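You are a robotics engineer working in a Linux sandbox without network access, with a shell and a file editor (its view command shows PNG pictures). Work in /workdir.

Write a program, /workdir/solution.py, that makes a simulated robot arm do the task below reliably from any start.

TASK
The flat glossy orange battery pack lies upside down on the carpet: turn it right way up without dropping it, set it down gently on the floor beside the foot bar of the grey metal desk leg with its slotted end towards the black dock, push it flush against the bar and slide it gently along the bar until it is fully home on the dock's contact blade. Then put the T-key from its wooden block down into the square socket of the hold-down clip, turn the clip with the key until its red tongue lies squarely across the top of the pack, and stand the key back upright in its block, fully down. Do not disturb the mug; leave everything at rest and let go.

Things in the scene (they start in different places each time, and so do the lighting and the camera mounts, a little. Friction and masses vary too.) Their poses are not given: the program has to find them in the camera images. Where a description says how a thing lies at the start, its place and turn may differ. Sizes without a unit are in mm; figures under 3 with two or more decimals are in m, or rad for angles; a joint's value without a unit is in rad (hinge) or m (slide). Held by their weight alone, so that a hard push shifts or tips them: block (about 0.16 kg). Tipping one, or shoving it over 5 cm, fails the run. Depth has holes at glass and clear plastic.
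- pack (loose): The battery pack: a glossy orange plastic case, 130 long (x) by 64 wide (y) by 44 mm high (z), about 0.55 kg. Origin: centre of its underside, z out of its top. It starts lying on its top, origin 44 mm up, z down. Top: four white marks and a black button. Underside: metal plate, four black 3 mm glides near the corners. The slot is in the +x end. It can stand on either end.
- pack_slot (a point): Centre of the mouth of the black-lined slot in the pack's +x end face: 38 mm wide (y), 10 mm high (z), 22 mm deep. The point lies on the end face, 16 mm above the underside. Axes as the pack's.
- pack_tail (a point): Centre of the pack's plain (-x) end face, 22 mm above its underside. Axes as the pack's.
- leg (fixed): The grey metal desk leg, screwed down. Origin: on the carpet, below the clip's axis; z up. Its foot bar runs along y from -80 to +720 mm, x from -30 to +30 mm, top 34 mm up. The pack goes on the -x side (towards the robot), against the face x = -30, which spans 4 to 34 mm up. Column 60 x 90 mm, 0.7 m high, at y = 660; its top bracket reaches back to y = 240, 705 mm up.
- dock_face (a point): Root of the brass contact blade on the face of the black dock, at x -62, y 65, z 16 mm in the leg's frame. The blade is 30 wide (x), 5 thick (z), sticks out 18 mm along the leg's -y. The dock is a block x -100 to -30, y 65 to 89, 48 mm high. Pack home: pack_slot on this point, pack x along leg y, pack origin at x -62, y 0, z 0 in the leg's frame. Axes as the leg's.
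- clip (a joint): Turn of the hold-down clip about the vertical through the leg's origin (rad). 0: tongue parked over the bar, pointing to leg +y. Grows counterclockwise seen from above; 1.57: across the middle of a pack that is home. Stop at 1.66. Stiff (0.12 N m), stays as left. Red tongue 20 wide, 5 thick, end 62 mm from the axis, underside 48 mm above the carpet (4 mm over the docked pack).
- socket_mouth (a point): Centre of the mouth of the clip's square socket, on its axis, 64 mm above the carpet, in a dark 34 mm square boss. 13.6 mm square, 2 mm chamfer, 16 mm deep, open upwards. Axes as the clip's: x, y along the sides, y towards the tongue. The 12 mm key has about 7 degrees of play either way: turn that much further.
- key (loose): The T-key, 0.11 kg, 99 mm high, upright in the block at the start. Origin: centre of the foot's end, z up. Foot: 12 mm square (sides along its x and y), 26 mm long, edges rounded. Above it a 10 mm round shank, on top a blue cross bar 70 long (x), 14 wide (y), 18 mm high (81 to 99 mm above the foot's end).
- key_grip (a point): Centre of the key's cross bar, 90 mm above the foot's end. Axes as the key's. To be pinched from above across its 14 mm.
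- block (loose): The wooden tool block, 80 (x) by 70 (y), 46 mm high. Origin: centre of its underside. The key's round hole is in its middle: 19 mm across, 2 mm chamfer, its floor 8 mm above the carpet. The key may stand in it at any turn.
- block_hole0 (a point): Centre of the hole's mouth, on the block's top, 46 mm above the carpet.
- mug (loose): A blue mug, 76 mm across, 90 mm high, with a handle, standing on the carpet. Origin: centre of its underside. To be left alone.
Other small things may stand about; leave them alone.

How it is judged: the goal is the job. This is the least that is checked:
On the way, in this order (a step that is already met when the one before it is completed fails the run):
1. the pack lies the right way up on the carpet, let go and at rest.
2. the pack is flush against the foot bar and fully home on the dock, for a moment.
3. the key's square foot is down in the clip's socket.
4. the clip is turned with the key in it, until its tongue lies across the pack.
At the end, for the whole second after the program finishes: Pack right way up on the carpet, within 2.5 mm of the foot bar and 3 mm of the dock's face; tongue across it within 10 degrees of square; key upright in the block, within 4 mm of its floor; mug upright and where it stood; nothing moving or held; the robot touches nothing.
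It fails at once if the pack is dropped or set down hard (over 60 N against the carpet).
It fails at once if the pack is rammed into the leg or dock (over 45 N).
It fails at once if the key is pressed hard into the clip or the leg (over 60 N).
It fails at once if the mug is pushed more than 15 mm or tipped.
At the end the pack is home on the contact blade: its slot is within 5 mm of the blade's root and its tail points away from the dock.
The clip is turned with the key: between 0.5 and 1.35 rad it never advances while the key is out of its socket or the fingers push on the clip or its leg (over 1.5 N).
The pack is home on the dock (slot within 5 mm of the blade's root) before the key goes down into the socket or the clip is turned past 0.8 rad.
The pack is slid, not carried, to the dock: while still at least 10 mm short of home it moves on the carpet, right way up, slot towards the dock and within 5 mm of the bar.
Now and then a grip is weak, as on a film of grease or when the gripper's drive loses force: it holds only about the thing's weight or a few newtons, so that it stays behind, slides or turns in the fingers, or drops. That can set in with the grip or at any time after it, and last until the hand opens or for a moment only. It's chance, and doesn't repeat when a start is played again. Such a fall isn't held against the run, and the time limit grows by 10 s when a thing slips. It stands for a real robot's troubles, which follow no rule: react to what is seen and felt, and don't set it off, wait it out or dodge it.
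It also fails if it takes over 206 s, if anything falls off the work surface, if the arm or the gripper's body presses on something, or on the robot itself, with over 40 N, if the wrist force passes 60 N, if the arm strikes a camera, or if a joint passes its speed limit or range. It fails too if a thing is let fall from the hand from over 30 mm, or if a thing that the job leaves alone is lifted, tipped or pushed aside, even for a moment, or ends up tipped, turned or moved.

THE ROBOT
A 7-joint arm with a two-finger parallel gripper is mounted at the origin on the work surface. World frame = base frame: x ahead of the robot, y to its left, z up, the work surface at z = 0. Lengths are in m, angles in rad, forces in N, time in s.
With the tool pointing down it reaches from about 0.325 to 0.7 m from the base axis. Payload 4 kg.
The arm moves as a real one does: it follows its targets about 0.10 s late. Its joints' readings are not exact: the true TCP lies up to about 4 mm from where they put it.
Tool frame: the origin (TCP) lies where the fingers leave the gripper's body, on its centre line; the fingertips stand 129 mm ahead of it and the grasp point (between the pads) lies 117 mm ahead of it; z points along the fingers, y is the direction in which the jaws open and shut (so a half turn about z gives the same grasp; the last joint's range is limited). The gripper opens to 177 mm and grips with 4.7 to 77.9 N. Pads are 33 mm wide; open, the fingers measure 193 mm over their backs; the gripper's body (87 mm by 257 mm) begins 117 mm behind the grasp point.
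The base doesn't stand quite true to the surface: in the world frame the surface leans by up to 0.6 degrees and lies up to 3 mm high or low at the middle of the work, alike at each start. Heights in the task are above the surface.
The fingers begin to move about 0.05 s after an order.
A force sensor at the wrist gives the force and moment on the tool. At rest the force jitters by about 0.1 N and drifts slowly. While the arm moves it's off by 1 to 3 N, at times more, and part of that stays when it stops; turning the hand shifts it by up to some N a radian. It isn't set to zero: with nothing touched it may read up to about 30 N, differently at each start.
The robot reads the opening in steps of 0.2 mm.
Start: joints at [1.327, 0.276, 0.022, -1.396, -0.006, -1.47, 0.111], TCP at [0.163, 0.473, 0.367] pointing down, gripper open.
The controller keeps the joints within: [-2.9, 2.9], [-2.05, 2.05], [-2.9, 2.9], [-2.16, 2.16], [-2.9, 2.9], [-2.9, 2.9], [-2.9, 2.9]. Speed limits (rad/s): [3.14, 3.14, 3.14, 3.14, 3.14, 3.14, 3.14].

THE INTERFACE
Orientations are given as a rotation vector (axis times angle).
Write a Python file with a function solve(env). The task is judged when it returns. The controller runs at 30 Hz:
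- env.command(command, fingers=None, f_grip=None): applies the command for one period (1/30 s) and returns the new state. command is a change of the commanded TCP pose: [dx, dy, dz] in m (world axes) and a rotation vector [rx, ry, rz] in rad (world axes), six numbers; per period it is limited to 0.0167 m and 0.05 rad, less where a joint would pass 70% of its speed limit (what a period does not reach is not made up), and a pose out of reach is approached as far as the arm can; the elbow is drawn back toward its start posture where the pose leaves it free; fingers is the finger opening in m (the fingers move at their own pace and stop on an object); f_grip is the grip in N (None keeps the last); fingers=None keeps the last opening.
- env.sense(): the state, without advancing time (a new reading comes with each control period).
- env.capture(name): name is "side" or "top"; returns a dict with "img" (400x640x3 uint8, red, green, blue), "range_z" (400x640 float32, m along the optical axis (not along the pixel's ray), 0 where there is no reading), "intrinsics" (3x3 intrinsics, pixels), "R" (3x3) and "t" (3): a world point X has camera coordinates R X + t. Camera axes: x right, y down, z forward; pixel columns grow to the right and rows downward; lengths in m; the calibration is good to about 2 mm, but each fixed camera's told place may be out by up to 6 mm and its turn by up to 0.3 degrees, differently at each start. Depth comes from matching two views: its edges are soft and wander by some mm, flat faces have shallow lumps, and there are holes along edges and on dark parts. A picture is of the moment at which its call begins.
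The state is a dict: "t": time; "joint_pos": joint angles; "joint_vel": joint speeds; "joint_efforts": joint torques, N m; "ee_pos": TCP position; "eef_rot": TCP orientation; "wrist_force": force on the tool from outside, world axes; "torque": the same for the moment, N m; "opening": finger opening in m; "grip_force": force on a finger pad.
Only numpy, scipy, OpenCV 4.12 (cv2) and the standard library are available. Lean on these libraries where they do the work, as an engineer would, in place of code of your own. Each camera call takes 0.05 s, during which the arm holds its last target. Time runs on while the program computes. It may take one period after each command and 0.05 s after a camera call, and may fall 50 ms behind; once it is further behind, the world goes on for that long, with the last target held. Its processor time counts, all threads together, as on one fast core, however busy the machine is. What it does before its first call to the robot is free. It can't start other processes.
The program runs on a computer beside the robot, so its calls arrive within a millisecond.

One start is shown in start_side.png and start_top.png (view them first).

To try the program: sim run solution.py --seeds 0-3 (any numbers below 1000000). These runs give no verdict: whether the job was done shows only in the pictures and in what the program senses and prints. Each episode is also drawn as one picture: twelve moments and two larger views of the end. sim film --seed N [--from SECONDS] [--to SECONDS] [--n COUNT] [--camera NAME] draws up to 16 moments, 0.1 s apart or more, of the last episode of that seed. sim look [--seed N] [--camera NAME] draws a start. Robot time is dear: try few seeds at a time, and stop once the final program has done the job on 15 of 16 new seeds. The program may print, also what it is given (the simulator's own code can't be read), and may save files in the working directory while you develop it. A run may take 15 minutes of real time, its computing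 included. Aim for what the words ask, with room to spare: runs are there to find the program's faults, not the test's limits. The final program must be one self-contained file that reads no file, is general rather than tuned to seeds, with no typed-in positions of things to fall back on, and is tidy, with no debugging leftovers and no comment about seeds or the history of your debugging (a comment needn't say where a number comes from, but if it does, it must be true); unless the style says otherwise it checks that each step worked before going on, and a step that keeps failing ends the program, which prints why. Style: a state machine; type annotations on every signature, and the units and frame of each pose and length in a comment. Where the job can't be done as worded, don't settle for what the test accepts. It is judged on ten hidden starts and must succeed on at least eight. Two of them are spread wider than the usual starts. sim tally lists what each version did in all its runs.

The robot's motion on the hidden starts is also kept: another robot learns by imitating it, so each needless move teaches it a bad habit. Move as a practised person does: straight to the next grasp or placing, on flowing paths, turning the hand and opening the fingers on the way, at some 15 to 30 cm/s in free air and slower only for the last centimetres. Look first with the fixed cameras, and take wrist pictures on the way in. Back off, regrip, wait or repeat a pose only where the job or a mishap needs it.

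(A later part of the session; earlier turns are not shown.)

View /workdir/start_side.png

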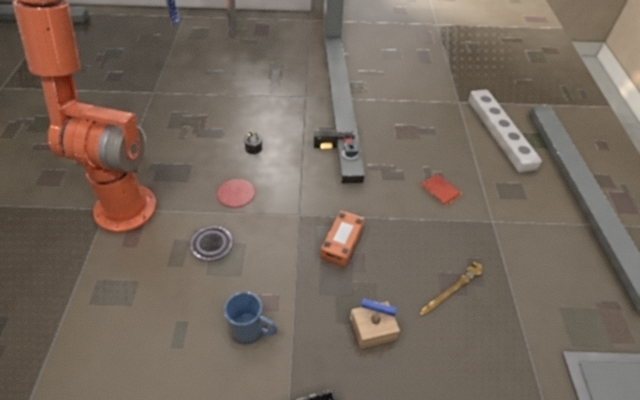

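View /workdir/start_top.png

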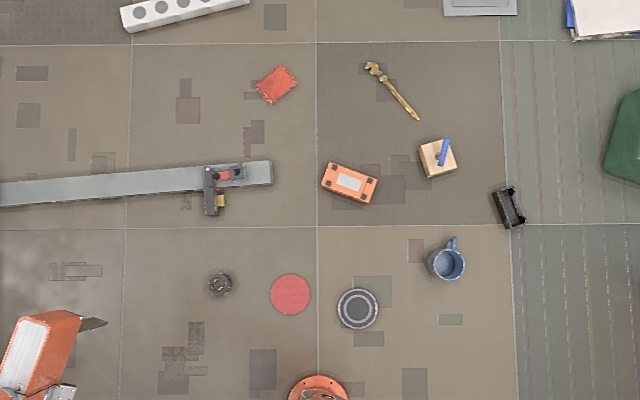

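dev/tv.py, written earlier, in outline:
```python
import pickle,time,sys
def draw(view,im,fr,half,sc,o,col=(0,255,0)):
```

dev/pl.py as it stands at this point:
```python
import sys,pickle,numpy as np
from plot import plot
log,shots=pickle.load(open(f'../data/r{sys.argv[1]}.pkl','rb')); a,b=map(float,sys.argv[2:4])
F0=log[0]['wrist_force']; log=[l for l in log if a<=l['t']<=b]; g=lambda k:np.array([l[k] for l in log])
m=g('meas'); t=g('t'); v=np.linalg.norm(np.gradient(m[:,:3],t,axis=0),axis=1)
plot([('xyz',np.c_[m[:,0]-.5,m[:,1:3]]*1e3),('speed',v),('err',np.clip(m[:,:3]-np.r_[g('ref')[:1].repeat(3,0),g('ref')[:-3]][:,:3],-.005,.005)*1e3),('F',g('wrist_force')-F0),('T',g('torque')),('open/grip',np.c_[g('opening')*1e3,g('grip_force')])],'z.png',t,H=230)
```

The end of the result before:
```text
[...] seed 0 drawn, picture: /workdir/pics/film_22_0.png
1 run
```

```bash
cd /workdir/dev; cat > a6.py <<'E'
from tv import *
log,shots=pickle.load(open(f'../data/r{sys.argv[1]}.pkl','rb'))
def rect(view,img,fr,ax,ay,z):
    g=np.stack(np.meshgrid(ax,ay[::-1]),-1); P=np.concatenate([g,np.full(g.shape[:2]+(1,),z)],-1)
    return np.dstack([view.sample(img[...,k].astype(float),fr.out(P)) for k in(2,1,0)]).astype(np.uint8)
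c=shots[0][2]; cam0=levelled_camera(c); leg=find_leg(View(c,cam0)); A=[];B=[]
for tag,n,c,s,cam in shots:
    if n=='top' and tag in('survey','grasp_key','return_key') and len(A)<4:
        im=rect(View(c,cam0),c['img'],leg,np.arange(-.11,.05,1/3000)[:480],np.arange(-.09,.1,1/3000)[:570],.053 if tag!='grasp_key' else .044)
        cv2.line(im,(0,299),(480,299),(0,255,0)); cv2.line(im,(330,0),(330,570),(0,255,0)); A.append(im)
    if n=='side' and tag=='insert_key' and len(B)<4:
        V=View(c,Frame(*cam)); o=V.pixels(leg.out([-.02,0,.09])).astype(int)-48
        B.append(cv2.resize(c['img'][o[1]:o[1]+96,o[0]:o[0]+96,::-1],None,fx=5,fy=5,interpolation=cv2.INTER_CUBIC))
A+=[A[0]*0]*(4-len(A));B+=[B[0]*0]*(4-len(B))
cv2.imwrite('z2.png',np.vstack([np.hstack(A),np.hstack(B)]))
E
python3 a6.py 437603; python3 pl.py 437603 16 39
```

View /workdir/dev/z2.png

View /workdir/dev/z.png

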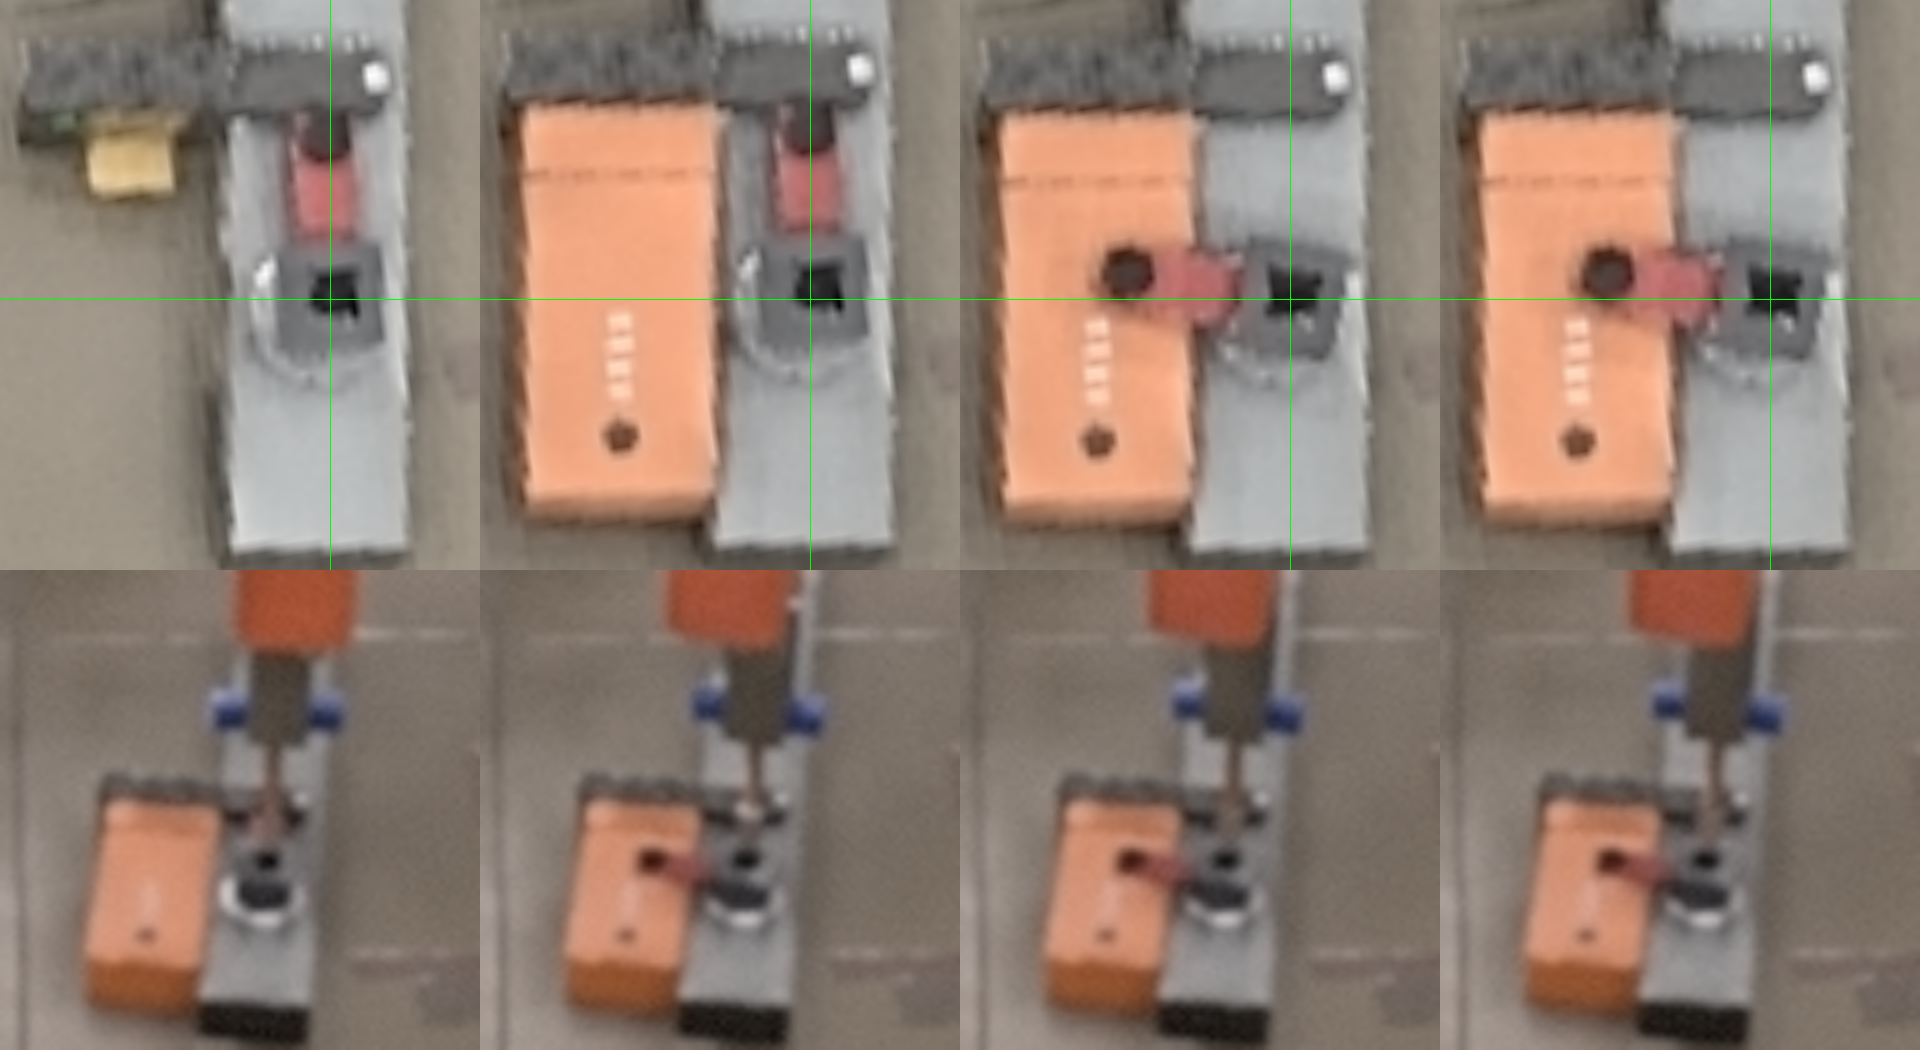

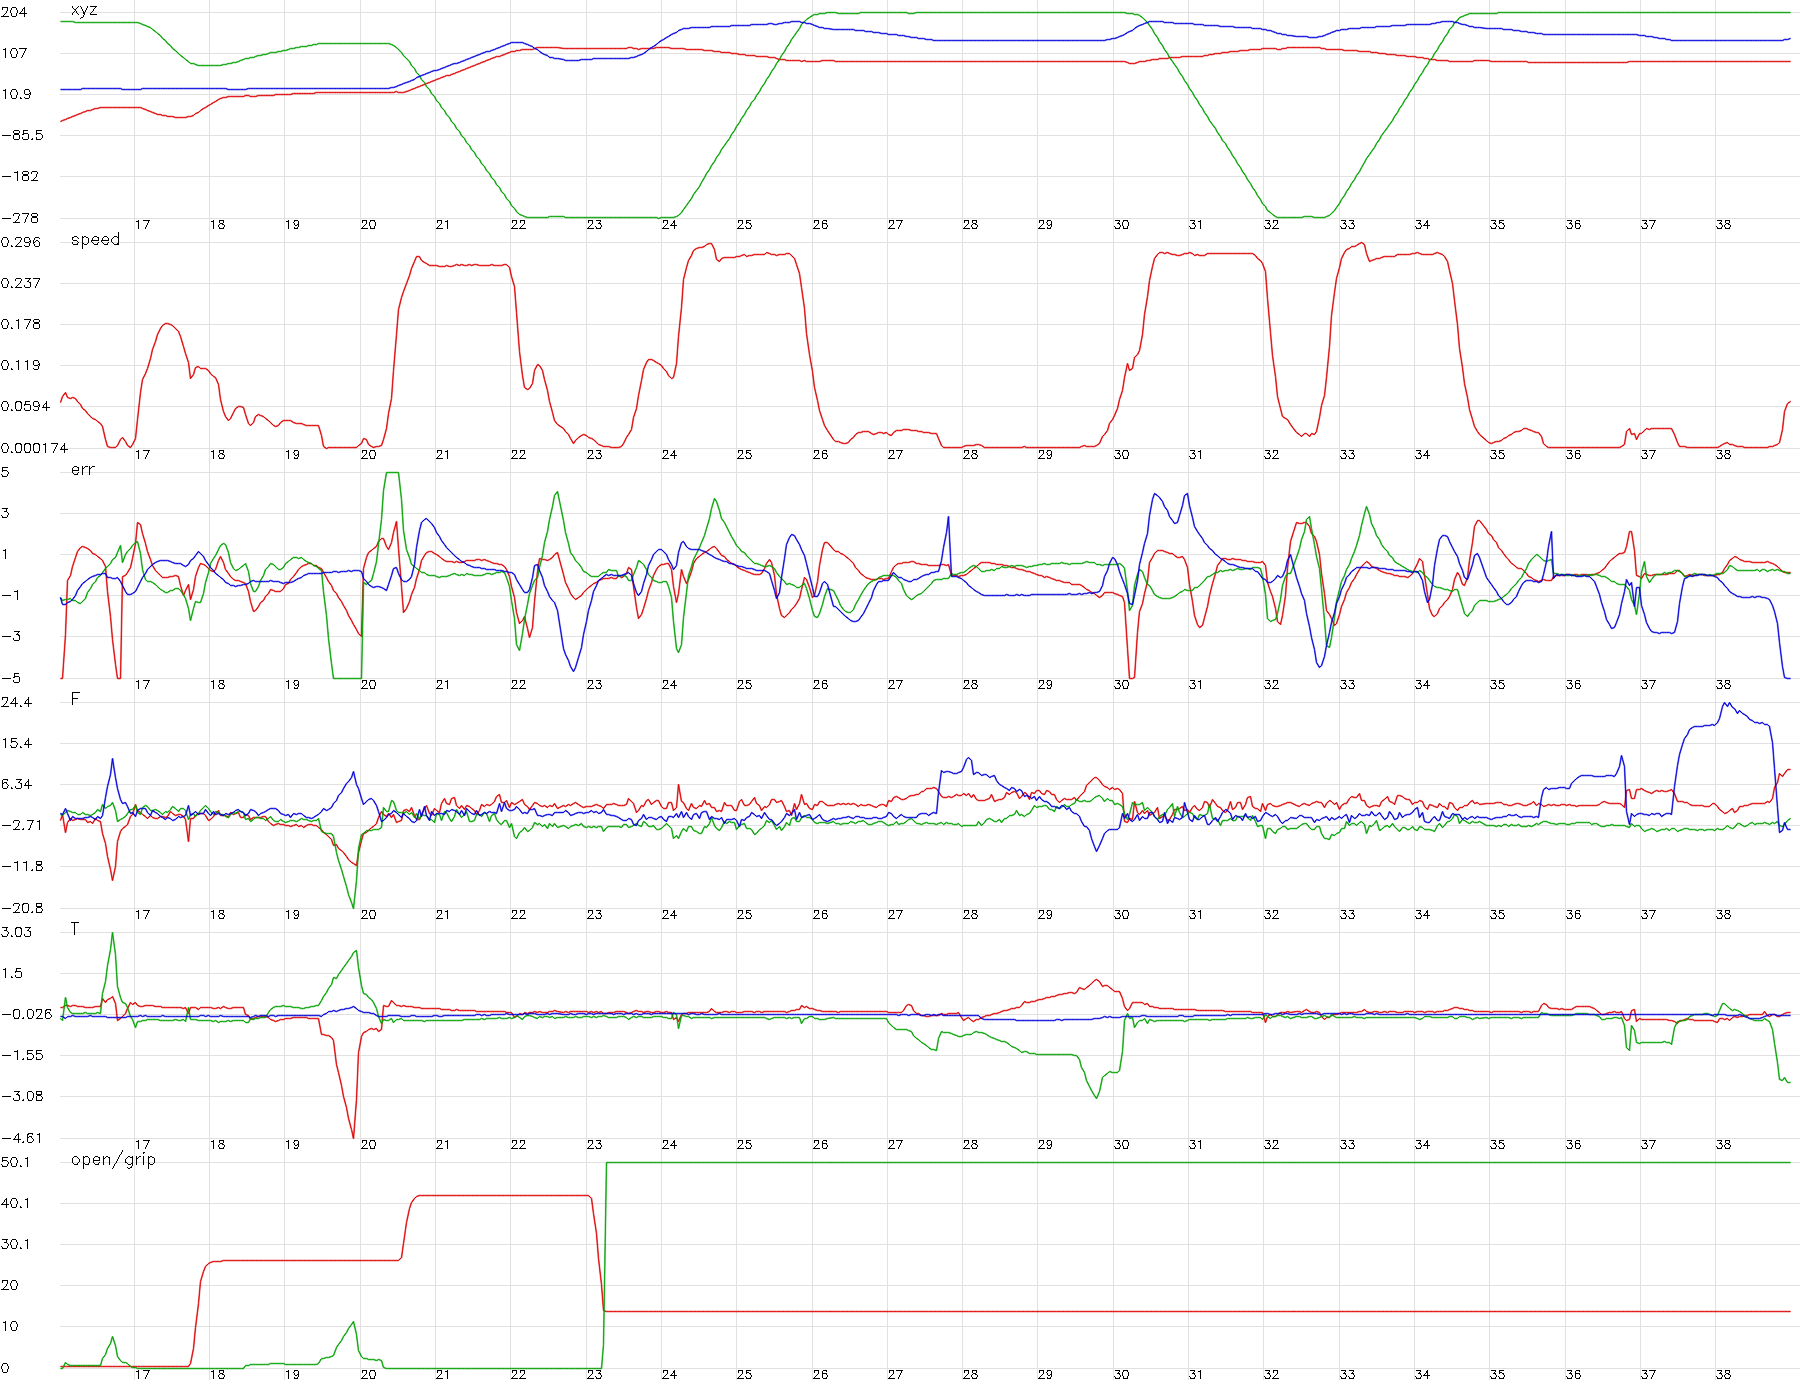

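```bash
cd /workdir/dev; cat > a7.py <<'E'
import sys,pickle,numpy as np
log,shots=pickle.load(open(f'../data/r{sys.argv[1]}.pkl','rb')); a,b=map(float,sys.argv[2:4])
L=[l for l in log if a<=l['t']<=b]
for l in L[::int(sys.argv[4])]: print(round(l['t'],2),l['tag'][:6],np.degrees([l['ref'][3],l['meas'][3],l['meas'][4]]).round(1),(l['meas'][:3]*1e3).round(1),(l['wrist_force']-L[0]['wrist_force']).round(1),(l['torque']-L[0]['torque']).round(3),round(l['opening']*1e3,1),round(l['grip_force'],1))
E
python3 a7.py 437603 26.7 30.5 2;  python3 a7.py 437603 44.2 46.8 3
```

```text
26.72 insert [-5.2 -5.2  0.1] [587.3 201.9 158.7] [0. 0. 0.] [0. 0. 0.] 13.7 50.0
26.78 insert [-5.2 -5.2  0.1] [587.1 202.2 157.2] [ 0.  -0.3 -0.1] [ 0.009  0.012 -0.004] 13.7 50.0
26.85 insert [-5.2 -5.2  0. ] [587.  202.4 156. ] [-0.5  0.1  0. ] [ 0.001 -0.004  0.002] 13.7 50.0
26.92 insert [-5.2 -5.2  0. ] [586.9 202.5 154.5] [ 0.2  0.3 -0.1] [-0.008  0.009  0.004] 13.7 50.0
26.98 insert [-5.2 -5.2  0. ] [586.9 202.5 153. ] [-0.4 -0.3  0.3] [-0.    -0.008 -0.003] 13.7 50.0
27.05 insert [-5.2 -5.2 -0. ] [587.3 202.6 151.8] [ 0.8 -0.4  1. ] [-0.04  -0.271  0.005] 13.7 50.0
27.12 insert [-5.2 -5.2 -0.1] [587.6 202.4 150.3] [ 2.   0.3 -0. ] [-0.031 -0.415 -0.002] 13.7 50.0
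27.18 insert [-5.2 -5.2 -0. ] [587.7 202.1 148.7] [ 1.3 -0.2  0.7] [-0.016 -0.427 -0.004] 13.7 50.0
27.25 insert [-5.2 -5.3 -0. ] [587.7 201.6 147. ] [1.5 0.3 0.1] [ 0.242 -0.398 -0.009] 13.7 50.0
27.32 insert [-5.2 -5.3  0. ] [587.8 201.4 145.2] [2.1 1.  0.2] [ 0.237 -0.489 -0.004] 13.7 50.0
27.38 insert [-5.2 -5.3 -0. ] [587.7 201.6 143.5] [ 2.3 -0.1  0.2] [-0.065 -0.731 -0.009] 13.7 50.0
27.45 insert [-5.2 -5.2 -0. ] [587.7 201.7 141.9] [ 2.9 -0.4  1. ] [-0.132 -0.879 -0.017] 13.7 50.0
27.52 insert [-5.2 -5.2 -0. ] [587.6 201.9 140.4] [3.6 0.  1. ] [-0.163 -1.012 -0.008] 13.7 50.0
27.58 insert [-5.2 -5.2 -0.1] [587.6 202.1 138.9] [ 3.7 -0.1  1. ] [-0.159 -1.147 -0.012] 13.7 50.0
27.65 insert [-5.2 -5.1 -0.1] [587.6 202.4 137.5] [ 3.6 -0.4  1.1] [-0.129 -1.185 -0.018] 13.7 50.0
27.72 insert [-5.2 -5.1 -0.1] [587.6 202.4 136.6] [ 1.9  0.  10.5] [-0.077 -0.468 -0.006] 13.7 50.0
27.78 turn_c [-5.1 -5.  -0.1] [587.6 202.4 136.5] [ 1.8  0.  10.3] [-0.091 -0.505 -0.02 ] 13.7 50.0
27.85 turn_c [-4.9 -5.  -0.1] [587.6 202.4 136.5] [ 1.7 -0.2  9.9] [-0.086 -0.565 -0.023] 13.7 50.0
27.92 turn_c [-4.2 -4.8 -0.1] [587.6 202.4 136.5] [ 2.3 -0.4  9.8] [-0.07  -0.62  -0.017] 13.7 50.0
27.98 turn_c [-2.6 -4.3 -0.2] [587.6 202.5 136.5] [ 2.2 -0.8 10.3] [-0.213 -0.673 -0.019] 13.7 50.0
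28.05 turn_c [ 0.1 -3.  -0.1] [587.7 202.6 136.5] [ 2.1 -0.6 12.8] [-0.239 -0.604 -0.032] 13.7 50.0
28.12 turn_c [ 3.8 -0.8 -0.1] [588.  202.7 136.5] [ 1.8 -0.6 12.6] [-0.331 -0.582 -0.039] 13.7 50.0
28.18 turn_c [ 8.2  2.4 -0. ] [588.2 202.7 136.5] [ 1.3 -0.5 10. ] [-0.298 -0.473 -0.026] 13.7 50.0
28.25 turn_c [12.7  6.3  0. ] [588.4 202.4 136.5] [ 1.  -0.5  9.4] [-0.209 -0.522 -0.145] 13.7 50.0
28.32 turn_c [17.3 10.5  0. ] [588.5 202.4 136.5] [1.3 0.7 9.5] [-0.147 -0.597 -0.173] 13.7 50.0
28.38 turn_c [21.9 15.   0. ] [588.5 202.4 136.5] [2.4 0.6 9.1] [-0.109 -0.696 -0.167] 13.7 50.0
28.45 turn_c [26.5 19.5  0. ] [588.4 202.3 136.5] [1.  0.4 8.3] [-0.054 -0.781 -0.167] 13.7 50.0
28.52 turn_c [31.  24.1  0. ] [588.4 202.4 136.5] [1.2 0.  7.2] [-0.008 -0.852 -0.18 ] 13.7 50.0
28.58 turn_c [35.6 28.7  0. ] [588.4 202.3 136.5] [2.9 1.  6.5] [ 0.044 -0.879 -0.18 ] 13.7 50.0
28.65 turn_c [40.2 33.3  0. ] [588.3 202.3 136.5] [2.8 1.6 6.7] [ 0.106 -1.022 -0.192] 13.7 50.0
28.72 turn_c [44.8 37.9  0. ] [588.3 202.3 136.5] [2.8 2.7 5.8] [ 0.139 -1.117 -0.198] 13.7 50.0
28.78 turn_c [49.4 42.4  0. ] [588.3 202.2 136.6] [1.9 1.7 6.1] [ 0.214 -1.253 -0.201] 13.7 50.0
28.85 turn_c [54.  46.9 -0. ] [588.3 202.1 136.5] [2.5 1.8 4.9] [ 0.328 -1.239 -0.197] 13.7 50.0
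28.92 turn_c [58.5 51.5 -0. ] [588.3 202.1 136.5] [2.7 2.8 4.3] [ 0.375 -1.311 -0.211] 13.7 50.0
28.98 turn_c [63.1 56.1 -0. ] [588.2 202.1 136.5] [3.3 3.4 4. ] [ 0.415 -1.323 -0.207] 13.7 50.0
29.05 turn_c [67.7 60.7 -0. ] [588.2 202.1 136.5] [2.6 3.6 4.2] [ 0.463 -1.345 -0.208] 13.7 50.0
29.12 turn_c [72.3 65.4 -0. ] [588.2 202.1 136.6] [3.3 3.7 3.5] [ 0.52  -1.351 -0.201] 13.7 50.0
29.18 turn_c [76.8 70.  -0. ] [588.2 202.1 136.6] [2.2 2.8 2.6] [ 0.557 -1.35  -0.211] 13.7 50.0
29.25 turn_c [81.  74.5 -0. ] [588.2 202.1 136.6] [1.3 3.5 2.4] [ 0.597 -1.338 -0.195] 13.7 50.0
29.32 turn_c [84.5 78.8 -0. ] [588.2 202.1 136.6] [1.1 3.3 2.8] [ 0.647 -1.331 -0.196] 13.7 50.0
29.38 turn_c [86.9 82.5 -0. ] [588.2 202.1 136.5] [1.3 3.6 1.9] [ 0.678 -1.328 -0.189] 13.7 50.0
29.45 turn_c [88.2 85.3 -0. ] [588.1 202.  136.5] [1.3 4.1 1.5] [ 0.716 -1.326 -0.183] 13.7 50.0
29.52 turn_c [88.7 87.1 -0. ] [588.2 202.  136.6] [1.1 5.  1. ] [ 0.715 -1.373 -0.176] 13.7 50.0
29.58 turn_c [88.8 88.2 -0. ] [588.1 202.  136.6] [ 2.4  4.6 -0.8] [ 0.842 -1.809 -0.181] 13.7 50.0
29.65 return [88.8 88.8  0.1] [587.9 202.1 136.6] [ 4.3  4.7 -2. ] [ 0.903 -2.303 -0.177] 13.7 50.1
29.72 return [88.6 89.   0.1] [587.8 202.1 136.6] [ 5.5  5.  -4.4] [ 1.041 -2.686 -0.167] 13.7 50.1
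29.78 return [87.9 88.9  0.1] [587.7 202.  136.7] [ 6.1  5.9 -7.4] [ 1.202 -2.981 -0.139] 13.7 50.0
29.85 return [86.6 88.4  0. ] [587.6 202.  137.2] [ 4.5  5.3 -4.6] [ 0.943 -2.191 -0.111] 13.7 50.1
29.92 return [84.9 87.4  0. ] [587.8 202.  138.5] [ 3.8  5.3 -2.8] [ 0.965 -2.032 -0.085] 13.7 50.0
29.98 return [83.4 85.9  0. ] [587.8 202.  140.9] [ 4.   4.8 -2.6] [ 0.81  -2.    -0.084] 13.7 50.0
30.05 return [82.3 84.5  0.1] [587.7 202.  144. ] [ 3.7  4.2 -2.5] [ 0.728 -2.005 -0.085] 13.7 50.0
30.12 return [81.9 83.3  0.1] [587.6 201.9 148.6] [2.5 3.7 1. ] [ 0.486 -1.224 -0.056] 13.7 50.0
30.18 return [81.4 82.5  0.3] [585.1 200.7 154.7] [-3.8  0.6  1. ] [ 0.051  0.177 -0.057] 13.7 50.0
30.25 return [80.3 81.9  0.5] [582.6 199.2 161.5] [-3.1  4.3 -0.8] [ 0.348  0.034 -0.06 ] 13.7 50.0
30.32 return [78.2 80.9  0.2] [586.1 197.6 169.2] [-1.6  3.9  0.8] [ 0.345 -0.138 -0.051] 13.7 50.0
30.38 return [75.  79.2  0. ] [588.  190.8 175.4] [-1.1  4.5  0.3] [ 0.325 -0.069 -0.044] 13.7 50.0
30.45 return [71.2 76.5  0. ] [589.8 178.7 179. ] [-1.2  3.4 -0.2] [ 0.308 -0.193 -0.054] 13.7 50.0
44.22 insert [-15.7 -15.6   0. ] [587.4 202.4 161.3] [0. 0. 0.] [0. 0. 0.] 13.7 50.0
44.32 insert [-15.7 -15.6   0.1] [587.3 202.5 158.2] [-0.7  0.2  0. ] [-0.007  0.005  0.006] 13.7 50.0
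44.42 insert [-15.7 -15.6   0.1] [587.2 202.6 155.7] [-0.9  0.2  0. ] [-0.019  0.011 -0.006] 13.7 50.0
44.52 insert [-15.7 -15.6   0. ] [587.3 202.7 153.6] [-0.1  0.3  0.3] [-0.015  0.01  -0.001] 13.7 50.0
44.62 insert [-15.7 -15.6  -0. ] [587.5 202.6 151.6] [ 0.3 -0.5  0.7] [-0.072 -0.183  0.002] 13.7 50.0
44.72 insert [-15.7 -15.7  -0. ] [587.8 202.3 149.5] [ 0.5 -0.3  0. ] [-0.079 -0.234 -0.004] 13.7 50.0
44.82 insert [-15.7 -15.7  -0. ] [587.8 201.9 146.9] [-0.1  0.3  0.2] [ 0.017 -0.184 -0.009] 13.7 50.0
44.92 insert [-15.7 -15.8   0. ] [587.8 201.6 144.2] [0.2 0.8 0.3] [ 0.038 -0.221 -0.003] 13.7 50.0
45.02 insert [-15.7 -15.7   0. ] [587.7 201.7 141.8] [ 0.7 -0.3  0.9] [-0.081 -0.303 -0.01 ] 13.7 50.0
45.12 insert [-15.7 -15.7  -0. ] [587.7 202.  139.5] [ 0.8 -0.6  0.6] [-0.187 -0.47  -0.001] 13.7 50.0
45.22 insert [-15.7 -15.6  -0.1] [587.8 202.4 137.4] [ 1.2 -0.8  0.8] [-0.238 -0.666 -0.014] 13.7 50.0
45.32 turn_c [-15.6 -15.6  -0.1] [587.8 202.6 136.5] [-0.  -0.8  9.1] [-0.316 -0.16  -0.005] 13.7 50.0
45.42 turn_c [-15.5 -15.6  -0.1] [587.8 202.7 136.5] [-0.1 -1.1  8.7] [-0.342 -0.157 -0.02 ] 13.7 50.0
45.52 turn_c [-14.1 -15.2  -0.2] [587.9 202.7 136.6] [-0.2 -1.   8.7] [-0.292 -0.216 -0.019] 13.7 50.0
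45.62 turn_c [-10.6 -13.6  -0.1] [588.  202.9 136.5] [ 0.4 -0.7  9.2] [-0.227 -0.35  -0.031] 13.7 50.0
45.72 turn_c [ -5.9 -10.1  -0.1] [588.2 202.8 136.5] [-0.2 -0.2 11.2] [-0.325 -0.157 -0.014] 13.7 50.0
45.82 turn_c [-2.5 -6.  -0. ] [588.5 202.6 136.5] [ 0.2 -1.   8.5] [-0.414 -0.174 -0.012] 13.7 50.0
45.92 turn_c [-1.3 -3.   0. ] [588.6 202.5 136.5] [-0.2 -0.4  8.2] [-0.358 -0.211 -0.075] 13.7 50.0
46.02 return [-1.2 -1.8  0. ] [588.6 202.4 136.6] [ 0.2 -0.6  7.5] [-0.342 -0.215 -0.115] 13.7 50.0
46.12 return [-1.4 -1.3  0. ] [588.6 202.4 136.5] [-0.1 -0.7  7.1] [-0.364 -0.227 -0.134] 13.7 50.0
46.22 return [-2.7 -1.5  0. ] [588.5 202.3 136.5] [ 1.9 -0.2  6.1] [-0.155 -0.755 -0.041] 13.7 50.0
46.32 return [-5.1 -2.8  0. ] [588.3 202.3 136.7] [ 4.9  0.2 -2.8] [-0.007 -1.859 -0.042] 13.7 50.0
46.42 return [-7.2 -5.   0.1] [588.1 202.1 139.1] [ 5.7  1.8 -2.8] [-0.004 -1.901 -0.042] 13.7 50.0
46.52 return [-8.1 -6.9  0.1] [587.9 202.1 146.7] [ 4.8  1.3 -2. ] [-0.062 -1.64  -0.034] 13.7 50.0
46.62 return [-8.3 -7.8  0.7] [583.5 202.4 156.9] [-1.4 -0.8 -1.2] [-0.081  0.133 -0.007] 13.7 50.0
46.72 return [-8.8 -7.9  0.6] [583.  203.1 168.4] [-0.9  3.8  0.8] [ 0.299 -0.135 -0.002] 13.7 50.0
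```

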